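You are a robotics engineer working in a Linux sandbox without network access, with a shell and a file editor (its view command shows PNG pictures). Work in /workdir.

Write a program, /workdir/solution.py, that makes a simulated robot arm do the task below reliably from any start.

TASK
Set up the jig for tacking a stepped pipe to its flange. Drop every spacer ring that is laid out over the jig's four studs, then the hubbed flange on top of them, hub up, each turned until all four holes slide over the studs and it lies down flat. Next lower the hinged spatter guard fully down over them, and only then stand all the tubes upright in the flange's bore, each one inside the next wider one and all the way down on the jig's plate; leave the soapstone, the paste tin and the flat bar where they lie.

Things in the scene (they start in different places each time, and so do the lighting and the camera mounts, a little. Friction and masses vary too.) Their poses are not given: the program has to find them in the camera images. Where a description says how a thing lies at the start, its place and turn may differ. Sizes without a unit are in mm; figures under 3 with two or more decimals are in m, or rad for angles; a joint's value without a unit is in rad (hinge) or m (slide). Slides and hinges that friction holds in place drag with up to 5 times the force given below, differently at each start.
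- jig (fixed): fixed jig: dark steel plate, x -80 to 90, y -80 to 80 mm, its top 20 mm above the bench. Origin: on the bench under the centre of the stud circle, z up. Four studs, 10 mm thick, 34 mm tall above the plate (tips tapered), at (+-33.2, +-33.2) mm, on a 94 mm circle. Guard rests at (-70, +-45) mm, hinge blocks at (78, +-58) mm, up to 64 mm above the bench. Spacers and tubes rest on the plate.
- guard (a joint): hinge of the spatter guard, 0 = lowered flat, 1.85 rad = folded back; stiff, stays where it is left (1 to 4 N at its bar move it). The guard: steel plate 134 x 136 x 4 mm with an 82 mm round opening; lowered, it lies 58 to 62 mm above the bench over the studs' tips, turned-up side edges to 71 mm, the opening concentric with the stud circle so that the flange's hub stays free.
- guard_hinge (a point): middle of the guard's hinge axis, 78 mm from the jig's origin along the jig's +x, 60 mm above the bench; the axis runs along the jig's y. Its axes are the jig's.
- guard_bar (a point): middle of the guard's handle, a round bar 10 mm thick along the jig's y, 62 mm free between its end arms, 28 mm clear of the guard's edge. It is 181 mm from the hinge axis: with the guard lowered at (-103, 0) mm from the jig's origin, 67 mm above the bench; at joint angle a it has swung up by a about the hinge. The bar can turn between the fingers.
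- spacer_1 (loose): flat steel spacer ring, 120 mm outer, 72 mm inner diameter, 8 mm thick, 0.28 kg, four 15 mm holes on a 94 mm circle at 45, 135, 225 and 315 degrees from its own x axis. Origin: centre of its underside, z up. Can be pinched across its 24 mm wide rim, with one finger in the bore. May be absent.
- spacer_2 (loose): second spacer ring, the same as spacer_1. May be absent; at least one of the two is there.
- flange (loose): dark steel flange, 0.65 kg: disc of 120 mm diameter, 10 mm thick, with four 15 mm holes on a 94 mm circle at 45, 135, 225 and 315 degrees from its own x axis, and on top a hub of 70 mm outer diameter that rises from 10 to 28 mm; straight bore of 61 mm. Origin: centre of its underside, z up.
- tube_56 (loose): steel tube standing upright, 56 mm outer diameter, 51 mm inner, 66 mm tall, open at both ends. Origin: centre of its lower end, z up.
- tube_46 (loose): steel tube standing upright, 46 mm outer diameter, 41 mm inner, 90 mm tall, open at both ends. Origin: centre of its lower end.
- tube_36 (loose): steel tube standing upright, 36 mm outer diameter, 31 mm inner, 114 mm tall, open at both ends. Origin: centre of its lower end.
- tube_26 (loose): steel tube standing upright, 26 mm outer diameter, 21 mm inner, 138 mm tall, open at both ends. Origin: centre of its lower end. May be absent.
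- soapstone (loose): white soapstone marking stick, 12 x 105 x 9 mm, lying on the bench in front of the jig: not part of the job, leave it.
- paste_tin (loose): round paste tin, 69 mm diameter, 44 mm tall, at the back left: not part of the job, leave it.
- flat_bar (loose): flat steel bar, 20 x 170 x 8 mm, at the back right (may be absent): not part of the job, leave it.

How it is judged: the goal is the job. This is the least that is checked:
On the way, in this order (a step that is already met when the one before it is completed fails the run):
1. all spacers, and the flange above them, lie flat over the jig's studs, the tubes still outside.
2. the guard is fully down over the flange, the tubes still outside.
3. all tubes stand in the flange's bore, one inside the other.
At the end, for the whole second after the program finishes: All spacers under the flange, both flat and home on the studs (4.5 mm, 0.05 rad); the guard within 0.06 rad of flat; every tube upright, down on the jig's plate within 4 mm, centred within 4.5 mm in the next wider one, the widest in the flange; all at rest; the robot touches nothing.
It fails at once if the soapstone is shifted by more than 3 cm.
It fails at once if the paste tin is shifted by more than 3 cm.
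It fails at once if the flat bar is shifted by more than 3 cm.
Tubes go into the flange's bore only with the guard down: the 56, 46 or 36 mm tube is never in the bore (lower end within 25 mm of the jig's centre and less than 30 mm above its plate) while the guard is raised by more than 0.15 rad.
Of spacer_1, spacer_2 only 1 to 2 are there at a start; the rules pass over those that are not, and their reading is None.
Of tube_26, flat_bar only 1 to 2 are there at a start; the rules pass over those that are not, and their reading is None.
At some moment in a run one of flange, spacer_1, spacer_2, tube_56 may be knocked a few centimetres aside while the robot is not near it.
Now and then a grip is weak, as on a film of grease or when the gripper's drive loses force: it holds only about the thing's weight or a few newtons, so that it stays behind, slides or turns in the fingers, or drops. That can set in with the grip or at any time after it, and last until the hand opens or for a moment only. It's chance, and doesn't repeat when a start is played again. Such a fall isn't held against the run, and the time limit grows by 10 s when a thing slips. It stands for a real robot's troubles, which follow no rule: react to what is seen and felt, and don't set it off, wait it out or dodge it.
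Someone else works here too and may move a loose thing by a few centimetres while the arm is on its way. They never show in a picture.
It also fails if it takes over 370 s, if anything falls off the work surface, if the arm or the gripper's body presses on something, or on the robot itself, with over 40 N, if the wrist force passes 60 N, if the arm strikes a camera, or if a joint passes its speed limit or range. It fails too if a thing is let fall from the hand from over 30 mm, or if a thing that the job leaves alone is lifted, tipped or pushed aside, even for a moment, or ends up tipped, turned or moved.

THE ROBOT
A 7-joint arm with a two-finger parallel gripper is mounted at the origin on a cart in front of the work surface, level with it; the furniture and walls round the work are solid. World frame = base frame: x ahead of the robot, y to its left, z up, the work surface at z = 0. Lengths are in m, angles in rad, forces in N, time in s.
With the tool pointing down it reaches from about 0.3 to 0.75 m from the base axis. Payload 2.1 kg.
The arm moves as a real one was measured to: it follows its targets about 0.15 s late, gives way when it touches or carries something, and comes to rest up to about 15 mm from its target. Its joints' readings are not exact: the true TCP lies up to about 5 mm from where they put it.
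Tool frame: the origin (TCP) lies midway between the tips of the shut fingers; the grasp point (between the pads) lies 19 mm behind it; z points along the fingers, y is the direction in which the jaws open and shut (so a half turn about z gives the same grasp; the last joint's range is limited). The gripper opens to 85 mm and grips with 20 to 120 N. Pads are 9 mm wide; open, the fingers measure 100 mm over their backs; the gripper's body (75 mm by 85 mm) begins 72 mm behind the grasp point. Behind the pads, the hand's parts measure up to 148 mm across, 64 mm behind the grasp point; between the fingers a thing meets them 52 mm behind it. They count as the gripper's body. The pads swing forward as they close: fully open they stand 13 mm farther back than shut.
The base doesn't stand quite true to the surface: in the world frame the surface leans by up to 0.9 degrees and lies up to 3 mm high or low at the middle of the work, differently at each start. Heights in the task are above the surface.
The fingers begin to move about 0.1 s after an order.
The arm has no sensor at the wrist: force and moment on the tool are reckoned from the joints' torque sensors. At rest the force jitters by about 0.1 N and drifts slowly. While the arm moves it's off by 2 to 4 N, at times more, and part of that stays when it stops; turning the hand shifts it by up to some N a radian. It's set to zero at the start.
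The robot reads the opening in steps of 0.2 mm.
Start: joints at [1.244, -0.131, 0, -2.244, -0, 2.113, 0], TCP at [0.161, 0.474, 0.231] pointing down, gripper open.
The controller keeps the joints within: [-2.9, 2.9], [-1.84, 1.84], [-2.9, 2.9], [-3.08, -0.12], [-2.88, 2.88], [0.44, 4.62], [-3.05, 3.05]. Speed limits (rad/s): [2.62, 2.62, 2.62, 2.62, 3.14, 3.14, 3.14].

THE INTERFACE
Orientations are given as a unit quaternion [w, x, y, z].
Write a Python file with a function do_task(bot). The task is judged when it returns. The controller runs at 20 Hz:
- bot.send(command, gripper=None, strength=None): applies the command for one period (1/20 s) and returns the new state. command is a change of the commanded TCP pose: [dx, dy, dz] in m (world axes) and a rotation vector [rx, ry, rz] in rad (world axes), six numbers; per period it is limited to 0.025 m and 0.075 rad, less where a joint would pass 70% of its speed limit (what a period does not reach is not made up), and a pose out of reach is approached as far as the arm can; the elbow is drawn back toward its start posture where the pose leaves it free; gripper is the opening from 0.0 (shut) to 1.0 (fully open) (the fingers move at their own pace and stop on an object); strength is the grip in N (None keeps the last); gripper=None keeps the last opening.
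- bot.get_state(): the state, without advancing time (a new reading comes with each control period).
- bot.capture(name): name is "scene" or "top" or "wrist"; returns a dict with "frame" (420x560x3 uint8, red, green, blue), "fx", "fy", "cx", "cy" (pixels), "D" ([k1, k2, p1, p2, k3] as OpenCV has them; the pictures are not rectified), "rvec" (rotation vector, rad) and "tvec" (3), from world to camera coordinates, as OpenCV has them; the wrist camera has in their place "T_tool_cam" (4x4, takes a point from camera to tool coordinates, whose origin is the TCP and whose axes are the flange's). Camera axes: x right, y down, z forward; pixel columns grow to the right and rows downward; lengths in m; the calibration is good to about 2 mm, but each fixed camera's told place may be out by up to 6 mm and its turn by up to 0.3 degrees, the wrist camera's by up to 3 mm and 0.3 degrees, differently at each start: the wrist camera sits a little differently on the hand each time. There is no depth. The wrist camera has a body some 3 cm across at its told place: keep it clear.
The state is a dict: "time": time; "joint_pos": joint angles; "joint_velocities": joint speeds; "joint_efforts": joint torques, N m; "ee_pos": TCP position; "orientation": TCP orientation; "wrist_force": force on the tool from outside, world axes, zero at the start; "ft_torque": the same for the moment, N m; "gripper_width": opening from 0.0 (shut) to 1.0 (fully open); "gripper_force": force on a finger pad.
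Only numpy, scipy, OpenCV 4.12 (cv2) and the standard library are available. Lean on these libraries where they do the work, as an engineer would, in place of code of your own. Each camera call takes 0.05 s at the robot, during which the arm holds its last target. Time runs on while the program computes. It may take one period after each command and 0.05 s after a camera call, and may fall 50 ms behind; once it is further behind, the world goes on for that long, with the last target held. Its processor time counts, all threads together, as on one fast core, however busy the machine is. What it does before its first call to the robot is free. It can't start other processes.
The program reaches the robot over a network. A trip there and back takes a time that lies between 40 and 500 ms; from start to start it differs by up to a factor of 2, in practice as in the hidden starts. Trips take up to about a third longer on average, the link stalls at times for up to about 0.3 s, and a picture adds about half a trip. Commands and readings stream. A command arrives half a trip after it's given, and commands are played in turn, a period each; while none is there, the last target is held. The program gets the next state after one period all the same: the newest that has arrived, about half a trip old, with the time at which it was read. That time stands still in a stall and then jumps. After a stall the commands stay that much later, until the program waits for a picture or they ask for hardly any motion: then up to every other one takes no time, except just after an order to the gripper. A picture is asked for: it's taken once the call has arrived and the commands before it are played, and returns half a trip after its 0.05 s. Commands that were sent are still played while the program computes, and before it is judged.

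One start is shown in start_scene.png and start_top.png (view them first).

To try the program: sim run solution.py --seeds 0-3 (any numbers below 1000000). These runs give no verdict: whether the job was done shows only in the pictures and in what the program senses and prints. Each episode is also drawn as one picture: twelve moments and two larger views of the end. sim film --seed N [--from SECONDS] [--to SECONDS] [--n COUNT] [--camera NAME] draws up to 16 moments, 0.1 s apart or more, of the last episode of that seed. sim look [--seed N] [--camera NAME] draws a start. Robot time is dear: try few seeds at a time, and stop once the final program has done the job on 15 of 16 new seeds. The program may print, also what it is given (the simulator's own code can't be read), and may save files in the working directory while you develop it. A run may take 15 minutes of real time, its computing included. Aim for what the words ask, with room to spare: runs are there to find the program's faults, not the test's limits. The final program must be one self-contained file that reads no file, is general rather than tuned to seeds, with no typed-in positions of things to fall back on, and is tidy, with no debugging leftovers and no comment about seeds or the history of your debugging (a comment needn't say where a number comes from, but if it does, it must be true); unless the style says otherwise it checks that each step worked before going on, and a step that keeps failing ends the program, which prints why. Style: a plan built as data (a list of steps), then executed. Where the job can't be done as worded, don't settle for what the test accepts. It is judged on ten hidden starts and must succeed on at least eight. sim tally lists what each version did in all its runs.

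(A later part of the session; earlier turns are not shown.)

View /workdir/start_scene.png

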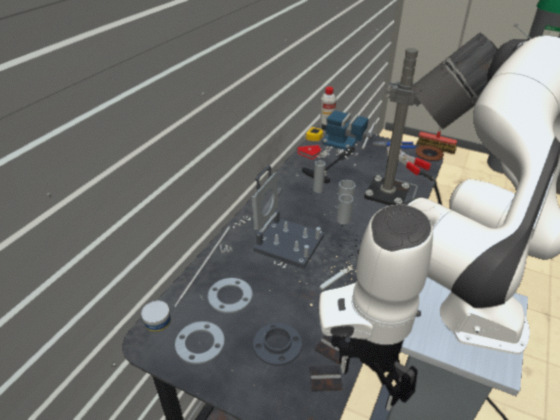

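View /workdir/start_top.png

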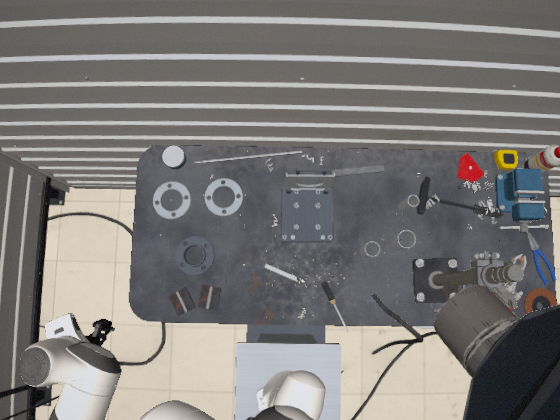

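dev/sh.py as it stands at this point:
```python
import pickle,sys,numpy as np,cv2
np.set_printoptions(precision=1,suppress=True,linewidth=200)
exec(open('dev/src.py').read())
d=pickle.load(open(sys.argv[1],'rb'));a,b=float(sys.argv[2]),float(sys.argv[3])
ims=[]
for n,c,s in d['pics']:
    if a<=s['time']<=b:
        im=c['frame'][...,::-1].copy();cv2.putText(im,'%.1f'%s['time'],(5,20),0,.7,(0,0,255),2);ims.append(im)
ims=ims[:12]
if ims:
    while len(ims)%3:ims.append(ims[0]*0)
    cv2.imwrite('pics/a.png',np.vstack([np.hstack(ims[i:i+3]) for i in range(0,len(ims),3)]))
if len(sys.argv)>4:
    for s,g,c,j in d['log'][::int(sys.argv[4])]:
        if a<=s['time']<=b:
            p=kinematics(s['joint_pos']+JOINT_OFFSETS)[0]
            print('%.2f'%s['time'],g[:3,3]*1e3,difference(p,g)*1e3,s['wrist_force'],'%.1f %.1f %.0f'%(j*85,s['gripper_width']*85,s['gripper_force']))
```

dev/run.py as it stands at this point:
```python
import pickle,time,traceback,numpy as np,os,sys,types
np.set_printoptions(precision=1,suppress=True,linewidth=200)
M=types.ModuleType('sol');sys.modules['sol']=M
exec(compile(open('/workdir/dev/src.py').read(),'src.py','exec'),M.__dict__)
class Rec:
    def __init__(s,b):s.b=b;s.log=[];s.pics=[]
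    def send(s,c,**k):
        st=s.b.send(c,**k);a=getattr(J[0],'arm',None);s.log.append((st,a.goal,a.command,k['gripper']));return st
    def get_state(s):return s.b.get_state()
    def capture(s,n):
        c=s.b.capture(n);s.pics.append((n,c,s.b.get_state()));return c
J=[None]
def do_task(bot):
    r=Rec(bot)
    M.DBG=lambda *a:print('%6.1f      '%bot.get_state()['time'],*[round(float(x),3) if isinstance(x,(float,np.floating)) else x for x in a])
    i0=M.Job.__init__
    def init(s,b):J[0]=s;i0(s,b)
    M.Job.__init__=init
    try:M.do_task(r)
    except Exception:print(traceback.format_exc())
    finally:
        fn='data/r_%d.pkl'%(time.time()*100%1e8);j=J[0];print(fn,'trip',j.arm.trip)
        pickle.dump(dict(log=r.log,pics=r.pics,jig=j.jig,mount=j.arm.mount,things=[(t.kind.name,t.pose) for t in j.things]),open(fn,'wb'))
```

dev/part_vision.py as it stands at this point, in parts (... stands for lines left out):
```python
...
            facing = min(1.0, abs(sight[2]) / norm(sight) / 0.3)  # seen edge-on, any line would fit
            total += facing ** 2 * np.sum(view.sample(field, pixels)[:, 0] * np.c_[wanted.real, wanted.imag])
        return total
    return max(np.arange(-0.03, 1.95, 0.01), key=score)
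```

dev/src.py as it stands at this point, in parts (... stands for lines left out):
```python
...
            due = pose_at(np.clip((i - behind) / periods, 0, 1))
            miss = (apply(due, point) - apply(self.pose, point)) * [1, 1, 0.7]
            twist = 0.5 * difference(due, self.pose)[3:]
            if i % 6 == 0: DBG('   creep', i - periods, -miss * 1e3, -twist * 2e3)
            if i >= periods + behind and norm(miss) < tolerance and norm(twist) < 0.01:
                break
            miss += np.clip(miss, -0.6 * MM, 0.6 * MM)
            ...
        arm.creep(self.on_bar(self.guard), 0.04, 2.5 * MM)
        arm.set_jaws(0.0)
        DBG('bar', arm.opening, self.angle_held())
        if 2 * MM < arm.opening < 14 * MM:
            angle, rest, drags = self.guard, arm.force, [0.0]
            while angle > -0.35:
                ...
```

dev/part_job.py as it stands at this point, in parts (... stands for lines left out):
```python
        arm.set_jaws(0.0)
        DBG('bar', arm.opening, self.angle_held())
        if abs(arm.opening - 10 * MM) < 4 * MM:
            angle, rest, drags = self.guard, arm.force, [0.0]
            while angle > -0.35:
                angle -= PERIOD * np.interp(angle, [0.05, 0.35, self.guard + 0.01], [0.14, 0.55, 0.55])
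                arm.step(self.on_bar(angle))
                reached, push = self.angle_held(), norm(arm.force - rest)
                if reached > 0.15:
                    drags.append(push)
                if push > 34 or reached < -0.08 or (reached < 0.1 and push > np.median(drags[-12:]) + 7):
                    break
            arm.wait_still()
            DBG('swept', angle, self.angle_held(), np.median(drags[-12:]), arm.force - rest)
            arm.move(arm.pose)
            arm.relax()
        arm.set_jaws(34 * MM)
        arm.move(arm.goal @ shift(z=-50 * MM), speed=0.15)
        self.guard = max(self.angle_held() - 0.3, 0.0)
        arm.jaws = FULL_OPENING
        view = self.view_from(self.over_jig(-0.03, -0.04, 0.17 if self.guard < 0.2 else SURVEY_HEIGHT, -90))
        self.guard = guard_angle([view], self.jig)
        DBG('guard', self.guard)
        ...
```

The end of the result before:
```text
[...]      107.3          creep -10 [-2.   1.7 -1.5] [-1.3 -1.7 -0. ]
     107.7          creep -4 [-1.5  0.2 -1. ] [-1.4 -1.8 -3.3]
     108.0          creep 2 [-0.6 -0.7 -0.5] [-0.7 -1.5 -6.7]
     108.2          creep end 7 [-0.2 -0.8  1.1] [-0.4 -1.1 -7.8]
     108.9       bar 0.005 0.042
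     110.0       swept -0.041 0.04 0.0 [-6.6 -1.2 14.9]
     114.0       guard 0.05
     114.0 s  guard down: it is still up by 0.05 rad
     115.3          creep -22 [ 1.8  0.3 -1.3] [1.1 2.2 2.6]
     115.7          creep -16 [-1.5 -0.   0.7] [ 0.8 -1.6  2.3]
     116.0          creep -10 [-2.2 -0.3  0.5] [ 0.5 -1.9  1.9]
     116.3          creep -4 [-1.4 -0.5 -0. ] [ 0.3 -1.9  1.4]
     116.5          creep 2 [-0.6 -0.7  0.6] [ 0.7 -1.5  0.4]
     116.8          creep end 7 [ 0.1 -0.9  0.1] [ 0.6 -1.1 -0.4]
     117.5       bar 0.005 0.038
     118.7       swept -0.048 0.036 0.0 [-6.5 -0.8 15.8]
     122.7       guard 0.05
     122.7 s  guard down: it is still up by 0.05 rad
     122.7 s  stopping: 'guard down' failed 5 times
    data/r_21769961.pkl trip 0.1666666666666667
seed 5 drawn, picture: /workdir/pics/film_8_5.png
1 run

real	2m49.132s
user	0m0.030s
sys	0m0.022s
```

```bash
cd /workdir; python3 dev/sh.py data/r_21769961.pkl 77 97 3 | head -50;  sim film --seed 5 --from 77 --to 87 --n 12
```

View /workdir/pics/a.png

```text
77.06 [661.4  -3.2 227. ] [  0.4  -1.4  -3.7 -12.5   1.3  -6.5] [ 1.9 -3.1  0.2] 0.0 38.1 0
77.19 [661.4  -3.2 227. ] [  0.9  -1.5  -3.7 -12.5  -0.5  -6.7] [ 1.3 -3.2 -0.1] 0.0 38.1 0
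77.37 [661.4  -3.2 227. ] [  1.2  -1.5  -3.6 -12.4  -1.3  -6.7] [ 1.3 -3.4 -0.3] 0.0 28.4 0
77.52 [661.4  -3.2 227. ] [  1.1  -1.5  -3.7 -12.3  -1.3  -6.8] [-3.7 -3.5  6.2] 0.0 6.7 59
77.67 [661.4  -3.2 227. ] [  1.2  -1.5  -3.6 -12.2  -1.6  -6.8] [-2.4 -2.6  2.5] 0.0 5.8 82
77.81 [646.3  -1.8 227.6] [ 16.3  -2.8  -4.1 -13.7 -18.1  -6.9] [-2.2 -2.7  2. ] 0.0 5.8 82
77.97 [631.2  -0.5 226.9] [ 31.4  -4.2  -3.5 -15.2 -34.5  -7. ] [-2.1 -2.7  2. ] 0.0 5.8 82
78.12 [616.2   0.9 225.1] [ 46.2  -5.4  -1.5 -13.  -51.  -10.6] [ 7.3 -4.2 -4.8] 0.0 5.8 81
78.28 [601.4   2.3 222. ] [ 54.6  -6.3   1.9 -10.7 -56.8 -13.8] [ 8.8 -4.4 -5.7] 0.0 5.8 81
78.42 [586.9   3.7 217.7] [ 57.6  -6.6   6.1 -10.5 -63.  -13.6] [ 9.2 -5.1 -5.8] 0.0 5.8 81
78.51 [572.8   5.  212.3] [ 64.2  -7.2  11.3 -11.2 -74.9 -13. ] [11.5 -5.1 -5.5] 0.0 5.8 80
78.72 [559.1   6.4 205.7] [ 60.1  -7.   15.9 -10.6 -79.1 -11.9] [10.7 -6.  -0.3] 0.0 5.8 80
78.87 [546.1   7.7 198.1] [ 60.9  -7.1  21.4 -10.6 -86.  -11.3] [12.6 -6.2 -1.9] 0.0 5.8 79
79.01 [533.7   8.9 189.4] [ 60.7  -7.2  27.  -10.5 -91.6 -10.8] [13.1 -6.5 -1.1] 0.0 5.8 78
79.15 [522.1  10.1 179.8] [ 58.6  -7.1  32.1 -10.1 -95.5 -10.3] [ 9.5 -5.3  7. ] 0.0 5.8 79
79.28 [511.3  11.2 169.2] [ 55.8  -6.9  37.1  -9.8 -99.3  -9.9] [ 7.8 -6.   9.1] 0.0 5.8 79
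79.47 [501.4  12.3 157.9] [ 48.   -6.2  39.3  -8.9 -96.2  -9.4] [ 5.3 -5.4 13.7] 0.0 5.8 79
79.62 [492.4  13.2 145.7] [ 43.8  -5.8  43.   -8.7 -95.1  -9.2] [ 7.8 -4.8 10. ] 0.0 5.8 78
79.78 [484.5  14.1 132.9] [ 39.1  -5.5  44.9  -8.5 -91.6  -9.3] [ 2.3 -3.4 14.7] 0.0 5.8 80
79.92 [477.7  14.9 119.5] [ 34.2  -5.1  46.5  -8.5 -86.4  -9.5] [ 5.2 -4.9 11.3] 0.0 5.8 81
80.07 [472.1  15.6 105.9] [ 29.1  -4.7  47.1  -8.5 -82.3 -10. ] [ 3.  -3.9 13.8] 0.0 5.8 82
80.21 [468.2  16.1  94.1] [ 23.6  -4.3  45.6  -8.3 -75.  -10.3] [ 1.4 -4.2 13.1] 0.0 5.8 83
80.36 [465.7  16.5  84.5] [ 17.8  -3.7  40.7  -7.3 -64.9  -9. ] [ 0.8 -3.4 15.2] 0.0 5.8 84
80.53 [464.   16.8  76.6] [ 12.1  -3.1  33.1  -6.3 -52.4  -8.5] [-1.  -3.7 12.6] 0.0 5.8 85
80.67 [462.9  17.   70.2] [  8.8  -2.8  27.9  -5.6 -43.7  -8.5] [-1.6 -4.9 11.2] 0.0 5.8 86
80.81 [462.2  17.1  65. ] [  6.8  -2.6  24.9  -5.1 -38.4  -8.6] [-1.4 -4.4 11.4] 0.0 5.8 86
80.97 [461.8  17.2  60.8] [  5.   -2.4  21.1  -4.7 -32.7  -8.7] [-1.7 -5.  11. ] 0.0 5.8 87
81.08 [461.4  17.3  57. ] [  4.2  -2.4  20.   -4.7 -31.2  -8.9] [-1.6 -3.9 11. ] 0.0 5.8 87
81.27 [461.2  17.3  53.2] [  3.2  -2.3  17.8  -5.  -24.   -8.9] [-4.1 -3.6 12.9] 0.0 5.8 88
81.41 [461.   17.4  49.4] [  2.6  -2.3  17.6  -5.1 -20.8  -8.8] [-4.1 -2.7 12.8] 0.0 5.8 88
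81.57 [460.9  17.5  45.6] [  2.   -2.3  17.2  -5.3 -18.8  -8.9] [-3.8 -2.4 11.7] 0.0 5.8 88
81.70 [460.9  17.5  41.8] [  1.5  -2.2  17.5  -5.3 -18.5  -8.8] [-3.6 -2.1 11.2] 0.0 5.8 89
81.88 [460.9  17.6  38. ] [  0.9  -2.2  16.6  -5.2 -17.   -8.8] [-3.8 -2.5 11.2] 0.0 5.8 89
82.00 [461.1  17.6  34.2] [  0.4  -2.2  17.   -5.3 -17.1  -8.8] [-4.7 -3.1 11.2] 0.0 5.8 89
82.17 [461.3  17.6  30.4] [ -0.1  -2.1  16.4  -5.3 -15.7  -8.8] [-4.2 -4.  11.7] 0.0 5.8 89
82.32 [461.5  17.7  27.9] [ -0.2  -2.   17.3  -5.1 -16.3  -8.7] [-11.6  -5.9  24.1] 0.0 5.8 91
82.47 [461.5  17.7  27.9] [ -0.3  -2.   17.3  -4.8 -16.3  -8.7] [-11.4  -6.5  24. ] 0.0 5.8 91
82.60 [461.5  17.7  27.9] [ -0.3  -2.   17.2  -4.6 -16.2  -8.8] [-12.   -7.1  26.7] 0.0 5.8 92
82.77 [461.5  17.6  28. ] [ -0.3  -2.   17.1  -4.6 -16.   -8.7] [-12.1  -7.1  26.7] 0.0 5.8 92
82.91 [461.4  17.2  31.5] [ -0.2  -1.6  13.6  -3.6 -12.8  -6.9] [-12.   -7.1  26.8] 0.0 5.8 92
83.07 [461.3  16.4  39.1] [-0.1 -0.7  6.  -1.6 -5.5 -3.1] [-11.5  -7.1  26.6] 0.0 5.8 92
83.20 [461.2  15.7  44.5] [-0.1 -0.1  0.8 -0.2 -0.2 -0.4] [-6.2 -6.8 17.6] 0.0 5.8 91
83.38 [461.1  15.6  45.2] [ 0.1  0.   0.3  0.  -0.4 -0. ] [-4.2 -6.9  8.1] 34.0 5.8 89
83.52 [461.1  15.6  45.2] [ 0.1  0.   0.3 -0.2 -0.5 -0.8] [-3.5 -6.4  5.6] 34.0 5.8 89
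83.64 [461.1  15.6  45.2] [ 0.1 -0.   0.3 -0.3 -0.5 -1.4] [-1.6 -5.3 -2.6] 34.0 8.3 30
83.81 [461.1  15.6  45.2] [ 1.6  0.   0.9 -0.2 -2.5 -1.4] [ 2.8 -4.6  1.3] 34.0 32.6 0
83.97 [461.1  15.6  45.2] [ 2.3  0.1  1.3 -0.2 -3.7 -1.4] [ 2.2 -4.4  0.7] 34.0 34.0 0
84.12 [461.1  15.6  47.3] [ 2.3  0.1 -0.7 -0.2 -3.7 -1.3] [ 2.2 -4.6  0.8] 34.0 34.0 0
84.28 [461.2  15.5  57.2] [  2.2   0.2 -10.6  -0.2  -3.7  -1.4] [ 2.1 -4.6  0.7] 34.0 34.0 0
84.39 [461.3  15.3  73. ] [  3.9   0.4 -25.2  -0.1  -6.4  -1.3] [ 1.7 -4.4  0.2] 34.0 34.0 0
picture: /workdir/pics/part_0_5.png
Exception ignored on flushing sys.stdout:
BrokenPipeError: [Errno 32] Broken pipe
```

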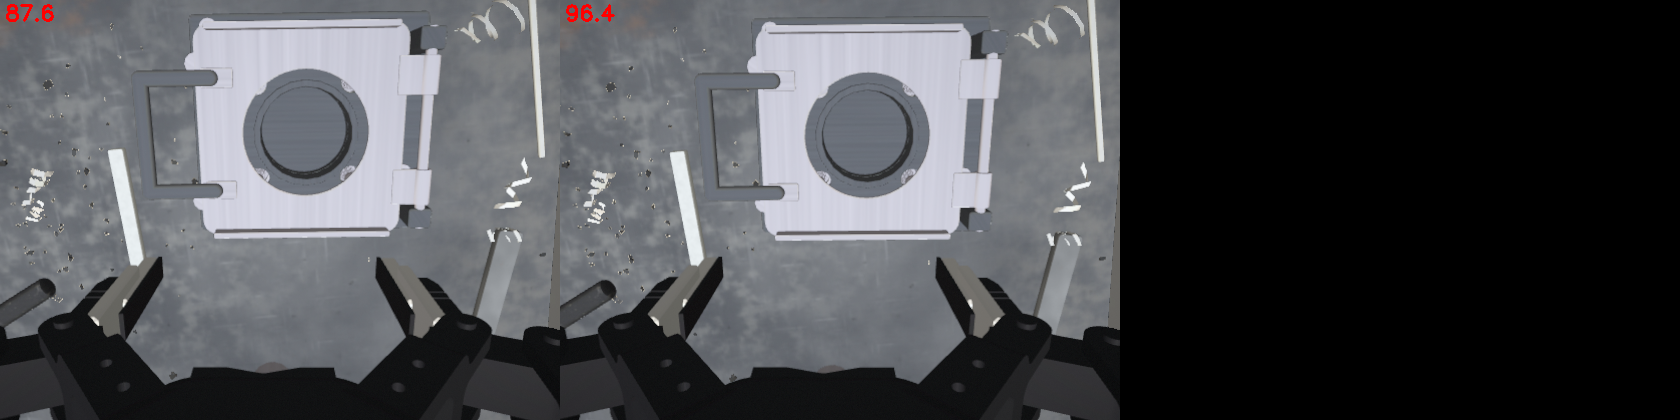

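```bash
cd /workdir; python3 - <<'E'
exec(open('dev/ed.py').read())
R('''    return max(np.arange(-0.03, 1.95, 0.01), key=score)
''','''    angle = max(np.arange(-0.03, 1.95, 0.01), key=score)
    if angle < 0.2:  # from above the two rims look alike: go by the height of the bright top face
        top = fit(views[-1], Shape([(0, 0, 62, -41)]), jig @ swung(angle))[0]
        angle = ((inv(jig) @ top @ shift(z=HINGE[2, 3]))[2, 3] - HINGE[2, 3]) / HINGE[0, 3]
    return angle
''')
B("        if 2 * MM < arm.opening < 14 * MM:","        arm.set_jaws(34",'''        angle, rest, drags = self.guard, arm.force, [0.0]
        while angle > -0.35 and 2 * MM < arm.opening < 14 * MM:
            angle -= PERIOD * np.interp(angle, [0.05, 0.35], [0.14, 0.55])
            arm.step(self.on_bar(angle))
            reached, push = self.angle_held(), norm(arm.force - rest)
            if reached > 0.15:
                drags.append(push)
            if push > 34 or reached < -0.13 or (reached < 0.1 and push > np.median(drags[-12:]) + 8):
                break
        arm.wait_still()
        DBG('swept', angle, self.angle_held(), np.median(drags[-12:]), arm.force - rest)
        arm.move(arm.pose)
        arm.relax()
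        self.guard = max(self.angle_held(), 0.0)
''')
R("        self.guard = max(self.angle_held() - 0.3, 0.0)\n","")
R("self.over_jig(-0.03, -0.04, 0.17 if self.guard < 0.2 else SURVEY_HEIGHT, -90)","self.over_jig(-0.03, -0.02, 0.14 if self.guard < 0.2 else SURVEY_HEIGHT, -90)")
R("            if i % 6 == 0: DBG('   creep', i - periods, -miss * 1e3, -twist * 2e3)\n","")
W()
E
time sim run dev/run.py --seeds 5-6
```

```text
seed 5: ran (180.22 s, 3.34 s of it while the program computed)
  peaks (forces smoothed over 0.04 s; joint_speed as a share of its limit): {'wrist_N': 27.25, 'joint_speed': 0.41}; upsets: ['tube_56 knocked at 56.1 s']
  printed:
      26.0 s  found spacer, flange, paste tin, tube_56, tube_46, tube_36, tube_26; guard at 1.62 rad
      26.0 s  survey: done
      35.2          creep end 7 [ 0.8 -0.3  1. ] [-6.7 -1.3  6.2]
      37.2       closed 19.026 1.0 [-0.1  0.4  0.   0.   0.  -1.4] [-4.6 -3.4 15. ]
      38.9       grip [0.  0.  0.2 1.9 2.5 0. ] 1.0 [-1.4 47.9  2.4] [5.5 6.8 0. ]
      42.8       grip [ 0.1 -0.   0.   0.1  0.6 -0.1] 0.966 [-1.4 47.9  2.6] [7.4 9.3 0. ]
      45.2          creep end 11 [-0.6  0.4 -0.4] [ 8.3 -4.4 -6.7]
      47.3       seat [ 0.2 -0.  -0.1  7.6 -2.4 -6.8] [-6.4 -2.1 12.3]
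      49.6       placed [ 0.5  0.2 -0.2  0.   0.1 -7.4] 0.867
      49.6 s  spacer onto the studs: done
      57.8          creep end 7 [-0.1  0.6 -0.4] [6.9 4.9 3.5]
      58.8       closed 65.888 1.043 [ 1.6  0.2 -0.1 -0.  -0.1  6.4] [ 0.1 -1.3  5.2]
      60.4       grip [-0.  -0.   0.1  0.1  0.2 -0.4] 1.051 [-0.9  0.1  5.7] [-5.8 -6.7  0. ]
      64.7       grip [-0.   0.1 -0.2  1.9 -0.4  0.2] 1.087 [-0.9  0.1  5.8] [-5.6 -6.5  0. ]
      66.9          creep end 7 [ 0.2 -0.5 -0.1] [ 5.7 -3.9  6.8]
      68.9       seat [ 1.9 -0.7 -0.4  2.5 -4.1 13.9] [-0.8 -2.6 10.6]
      71.5       placed [ 1.4 -1.1 -0.6 -0.1 -0.3 19.1] 0.848
      71.5 s  flange onto the studs: done
      76.7          creep end 7 [-1.3 -1.2  0.5] [-12.    2.8  -5. ]
      77.5       bar 0.006 1.629
      82.4       swept -0.121 -0.033 8.97 [-9.7 -2.4 22.5]
      87.2       guard 0.033
      87.2 s  guard down: done
      95.3          creep end 7 [-0.7 -0.   0.4] [-3.5 -0.  -3.9]
      96.2       closed 52.323 1.0 [ 0.6 -0.8 -0.2 -0.   0.  -0. ] [ 0.3 -3.4  4.6]
      97.8       grip [-0.   0.   0.  -0.3 -0.2  0. ] 1.0 [ 0.3  0.5 43.1] [-6.3 -0.7  0. ]
     102.5       grip [-0.  -0.1  0.1  1.6  0.3 -0. ] 0.81 [ 0.3  0.5 43.1] [-6.3 -0.7  0. ]
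     105.8          creep end 29 [ 0.5 -0.5 -0.8] [-10.2  -0.9   1. ]
     108.1       seat [-0.8  0.3 -1.2 -6.8 -1.5 -4.2] [ 0.3 -3.6  9.6]
     110.5       placed [-1.1  1.2 -1.4 -0.  -0.1  5.7] 0.994
     110.5 s  tube_56 into flange: done
     117.8          creep end 7 [ 0.5  0.6 -0.2] [ 8.5 -8.  -7.5]
     118.8       closed 42.457 1.0 [ 1.5 -0.3  0.3 -0.  -0.   0. ] [ 3.4 -2.8  2.2]
     120.3       grip [-0.  -0.2  0.   1.8 -0.1 -0. ] 1.0 [-0.4  1.2 67.8] [-14.3  -3.5  -0.1]
     125.0       grip [ 0.1 -0.1 -0.   1.7  0.5 -0. ] 1.0 [-0.4  1.2 67.8] [-14.3  -3.5  -0.1]
     127.2          creep end 7 [ 0.4 -0.3 -0.3] [-3.8  0.3  5.6]
     130.5       seat [ 0.8 -1.9 -1.6 -7.3 -3.4  3.6] [ 0.1 -2.7 11.5]
     132.9       placed [ 0.5 -1.8 -1.  -0.2 -1.  74.9] 0.815
     132.9 s  tube_46 into tube_56: done
     139.4          creep end 7 [0.4 0.5 0.1] [ 1.9 -1.4 -3.8]
     140.3       closed 32.063 1.0 [ 1.3 -0.7 -0.9 -0.  -0.1  7.4] [ 2.3 -2.9  2. ]
     141.9       grip [ 0.   0.  -0.  -0.3  0.3 -0. ] 1.0 [-0.3  0.6 94.5] [-4.7 -2.5 -0. ]
     145.7       grip [ 0.   0.1  0.  -1.1 -0.1 -0. ] 1.0 [-0.3  0.6 94.5] [-4.7 -2.5 -0. ]
     147.9          creep end 7 [ 0.  -0.5  0.4] [-6.2  0.   5.1]
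     151.8       seat [ 1.1 -1.1 -2.1 -6.8 -2.8  4.1] [-0.6 -4.   9.2]
     154.2       placed [ 0.8 -1.5 -0.6 -0.3 -1.1 86.1] 0.71
     154.2 s  tube_36 into tube_46: done
     161.6          creep end 7 [0.  0.5 0.7] [ 4.3 -2.3 -5.4]
     162.6       closed 22.021 1.0 [ 1.3 -0.5 -1.1 -0.  -0.2 12.4] [ 3.  -3.2  1. ]
     164.0       grip [-0.   0.   0.1 -0.4 -0.4  0. ] 1.0 [  0.1   0.9 120.2] [-5.8 -1.8 -0. ]
     167.9       grip [ 0.1  0.1  0.1 -0.7 -0.2 -0. ] 1.0 [  0.1   0.9 120.2] [-5.8 -1.8 -0. ]
     170.2          creep end 7 [ 0.4 -0.6 -0.1] [-3.2 -0.4  3.2]
     175.0       seat [ 1.  -1.1 -2.9 -3.8 -3.7  2.5] [ 2.2 -3.6 10.4]
     177.2       placed [  0.7  -1.9  -0.8  -0.4  -1.7 131.4] 0.7
     177.2 s  tube_26 into tube_36: done
     178.6 s  withdraw: done
    data/r_21803009.pkl trip 0.1666666666666667
seed 6: ran (190.6 s, 3.23 s of it while the program computed)
  peaks (forces smoothed over 0.04 s; joint_speed as a share of its limit): {'wrist_N': 30.88, 'joint_speed': 0.59}; upsets: ['flange knocked at 19.8 s']
  printed:
      24.4 s  found spacer, spacer, flange, paste tin, tube_56, tube_46, tube_36; guard at 1.82 rad
      24.4 s  survey: done
      34.2          creep end 7 [-0.4 -0.3  1.2] [-6.8 -2.6  7.7]
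      36.2       closed 19.026 1.0 [-2.2  2.4  0.1 -0.   0.  -2.2] [-5.7 -2.1  9.8]
      37.9       grip [-0.   0.   0.2  5.1  2.6  0.7] 1.0 [-0.7 47.4 -0.9] [5.6 4.9 0. ]
      42.5       grip [ 0.1 -0.1 -0.   2.3 -0.5 -0.4] 0.945 [-0.7 47.4 -0.8] [10.7  7.5  0. ]
      44.7          creep end 7 [ 0.5 -0.2  0.4] [ 4.1  1.3 -5.2]
      46.8       seat [-0.8 -0.7  0.1  1.7  0.3 -2.9] [-6.5  0.1 14.6]
      49.7       placed [-0.9 -0.2 -0.1 -0.   0.  -4.8] 0.79
      49.7 s  spacer onto the studs: done
      56.4          creep end 7 [ 0.1  1.1 -0.4] [-7.7 -1.3 11.1]
      58.4       closed 18.85 1.0 [ 0.1  7.2 -0.   0.  -0.   5.9] [-2.9 -0.7  9.3]
      60.0       grip [ 0.   0.   0.2  3.8  1.5 -0.8] 1.0 [-1.5 47.5 -1.1] [  2.  -10.3   0. ]
      63.9       grip [ 0.1 -0.1  0.1  1.9  0.9 -0. ] 0.873 [-1.5 47.5 -0.8] [ 5.8 -8.8  0. ]
      66.3          creep end 10 [-0.8 -0.1 -0.3] [-1.1 -3.9 -0.4]
      68.2       seat [ 0.9 -0.1 -0.2  0.5 -2.5 -0.1] [-5.   1.1 14.1]
      70.8       placed [  1.9  -0.3  -0.3  -0.1   0.  -10.4] 0.801
      70.8 s  spacer onto the studs: done
      77.4          creep end 7 [ 0.4 -0.9  0.4] [-9.3 -1.6  5.9]
      78.2       closed 65.536 1.232 [ 0.6  0.9  0.2 -0.   0.  -0.5] [-1.2 -0.5  5.3]
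      79.9       grip [ 0.1 -0.   0.1 -0.9  4.1 -0.2] 1.293 [ 0.2 -0.5  5.5] [3.7 4.1 0. ]
      84.7       grip [-0.3  0.1 -0.3  1.2 -4.8 -0.6] 1.01 [ 0.3 -0.5  5.6] [ 2.9  8.2 -0. ]
      86.9          creep end 7 [-0.6 -0.2  0.3] [11.9 -6.2  3.1]
      88.5       seat [ 2.  -1.1  0.2  7.2 -5.2 11.5] [-2.4 -3.   7.3]
      90.8       placed [ 1.9 -1.2 -0.3  0.1 -0.  11.2] 0.951
      90.8 s  flange onto the studs: done
      96.1          creep end 7 [ 0.3 -0.5  0.4] [-11.3   3.   -6.7]
      96.9       bar 0.006 1.859
     102.2       swept -0.119 -0.035 9.397 [-12.3   2.   25.6]
     106.9       guard 0.039
     106.9 s  guard down: it is still up by 0.04 rad
     109.7          creep end 7 [-0.1 -0.9  0.6] [ -1.2   0.1 -15.1]
     110.4       bar 0.005 0.027
     111.6       swept -0.066 0.025 0.0 [-6.8 -0.1 17.2]
     115.6       guard 0.037
     115.6 s  guard down: it is still up by 0.04 rad
     118.4          creep end 7 [ 0.2 -0.1 -0.1] [-1.5 -0.8  2.6]
     119.1       bar 0.005 0.026
     120.3       swept -0.068 0.024 0.0 [-9.1 -0.7 19.7]
     124.4       guard 0.033
     124.3 s  guard down: done
     130.8          creep end 7 [-0.3  0.7  0.8] [ 5.2 -6.3 -8.4]
     131.8       closed 51.97 0.991 [ 1.9 -0.1  0.4  0.  -0.   0. ] [-0.6 -3.5  5.3]
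     133.3       grip [ 0.3  0.   0.1 -0.6  4.5 -0. ] 1.0 [ 0.   0.1 42.6] [-10.2  -4.9  -0. ]
     137.2       grip [ 0.  -0.3 -0.2  5.1  1.6  0. ] 0.939 [ 0.   0.1 42.6] [-10.2  -4.9  -0. ]
     139.8          creep end 15 [ 0.3 -0.8 -0.4] [-12.    0.1   6.8]
     142.2       seat [ 1.1  0.1 -0.8 -7.1 -5.7  1.4] [-2.6 -4.9  9.4]
     144.5       placed [ 0.8  0.5 -0.5  0.3 -0.2 45.4] 0.956
     144.5 s  tube_56 into flange: done
     151.0          creep end 7 [ 0.1 -0.5  0.5] [ 2.4 -1.5 -3.9]
     151.9       closed 41.753 1.0 [ 1.8 -0.2 -0.4 -0.   0.  -1.1] [-0.3 -4.1  1.9]
     153.5       grip [ 0.1  0.  -0.  -0.4  1.9 -0. ] 1.0 [-0.6 -0.1 69.2] [-3.6 -3.4 -0. ]
     157.1       grip [0.2 0.  0.  0.  2.4 0. ] 0.988 [-0.6 -0.1 69.2] [-3.6 -3.4 -0. ]
     159.3          creep end 7 [0.1 0.1 0.3] [ 1.  -1.1  1.5]
     162.6       seat [ 1.  -0.9 -1.2 -0.4 -3.6  0.2] [-4.1 -4.4 14. ]
     164.9       placed [ 0.6 -1.4 -0.8  0.4 -0.2 50.5] 0.785
     164.9 s  tube_46 into tube_56: done
     172.7          creep end 7 [-0.6 -0.8  0.1] [-2.1  0.7 -5.4]
     173.8       closed 31.711 1.0 [ 0.8 -0.2  0.6  0.  -0.   0. ] [-1.3 -5.3  1. ]
     175.2       grip [ 0.   0.1  0.1 -0.9  0.4 -0. ] 1.0 [-0.8 -0.4 93.5] [ 0.4 -4.3  0. ]
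     179.2       grip [ 0.  -0.2 -0.1  1.7  0.1 -0. ] 1.0 [-0.8 -0.4 93.5] [ 0.4 -4.3  0. ]
     181.3          creep end 7 [ 0.2 -0.3  0.2] [-1.8  0.1  2.8]
     185.4       seat [ 0.6  0.2 -1.7  1.9 -3.1  1.1] [-3.8 -4.8 11.8]
     187.6       placed [ 0.4 -0.9 -0.3  0.3 -0.1 40.2] 0.73
     187.6 s  tube_36 into tube_46: done
     189.1 s  withdraw: done
    data/r_21803890.pkl trip 0.17500000000000002
seed 5 drawn, picture: /workdir/pics/film_10_5.png
seed 6 drawn, picture: /workdir/pics/film_10_6.png
2 run

real	4m59.568s
user	0m0.033s
sys	0m0.012s
```

View /workdir/pics/film_10_5.png

```bash
cd /workdir; python3 dev/sh.py data/r_21803009.pkl 87 135; cp pics/a.png pics/b.png; python3 dev/sh.py data/r_21803009.pkl 140 180
```

View /workdir/pics/b.png

View /workdir/pics/a.png

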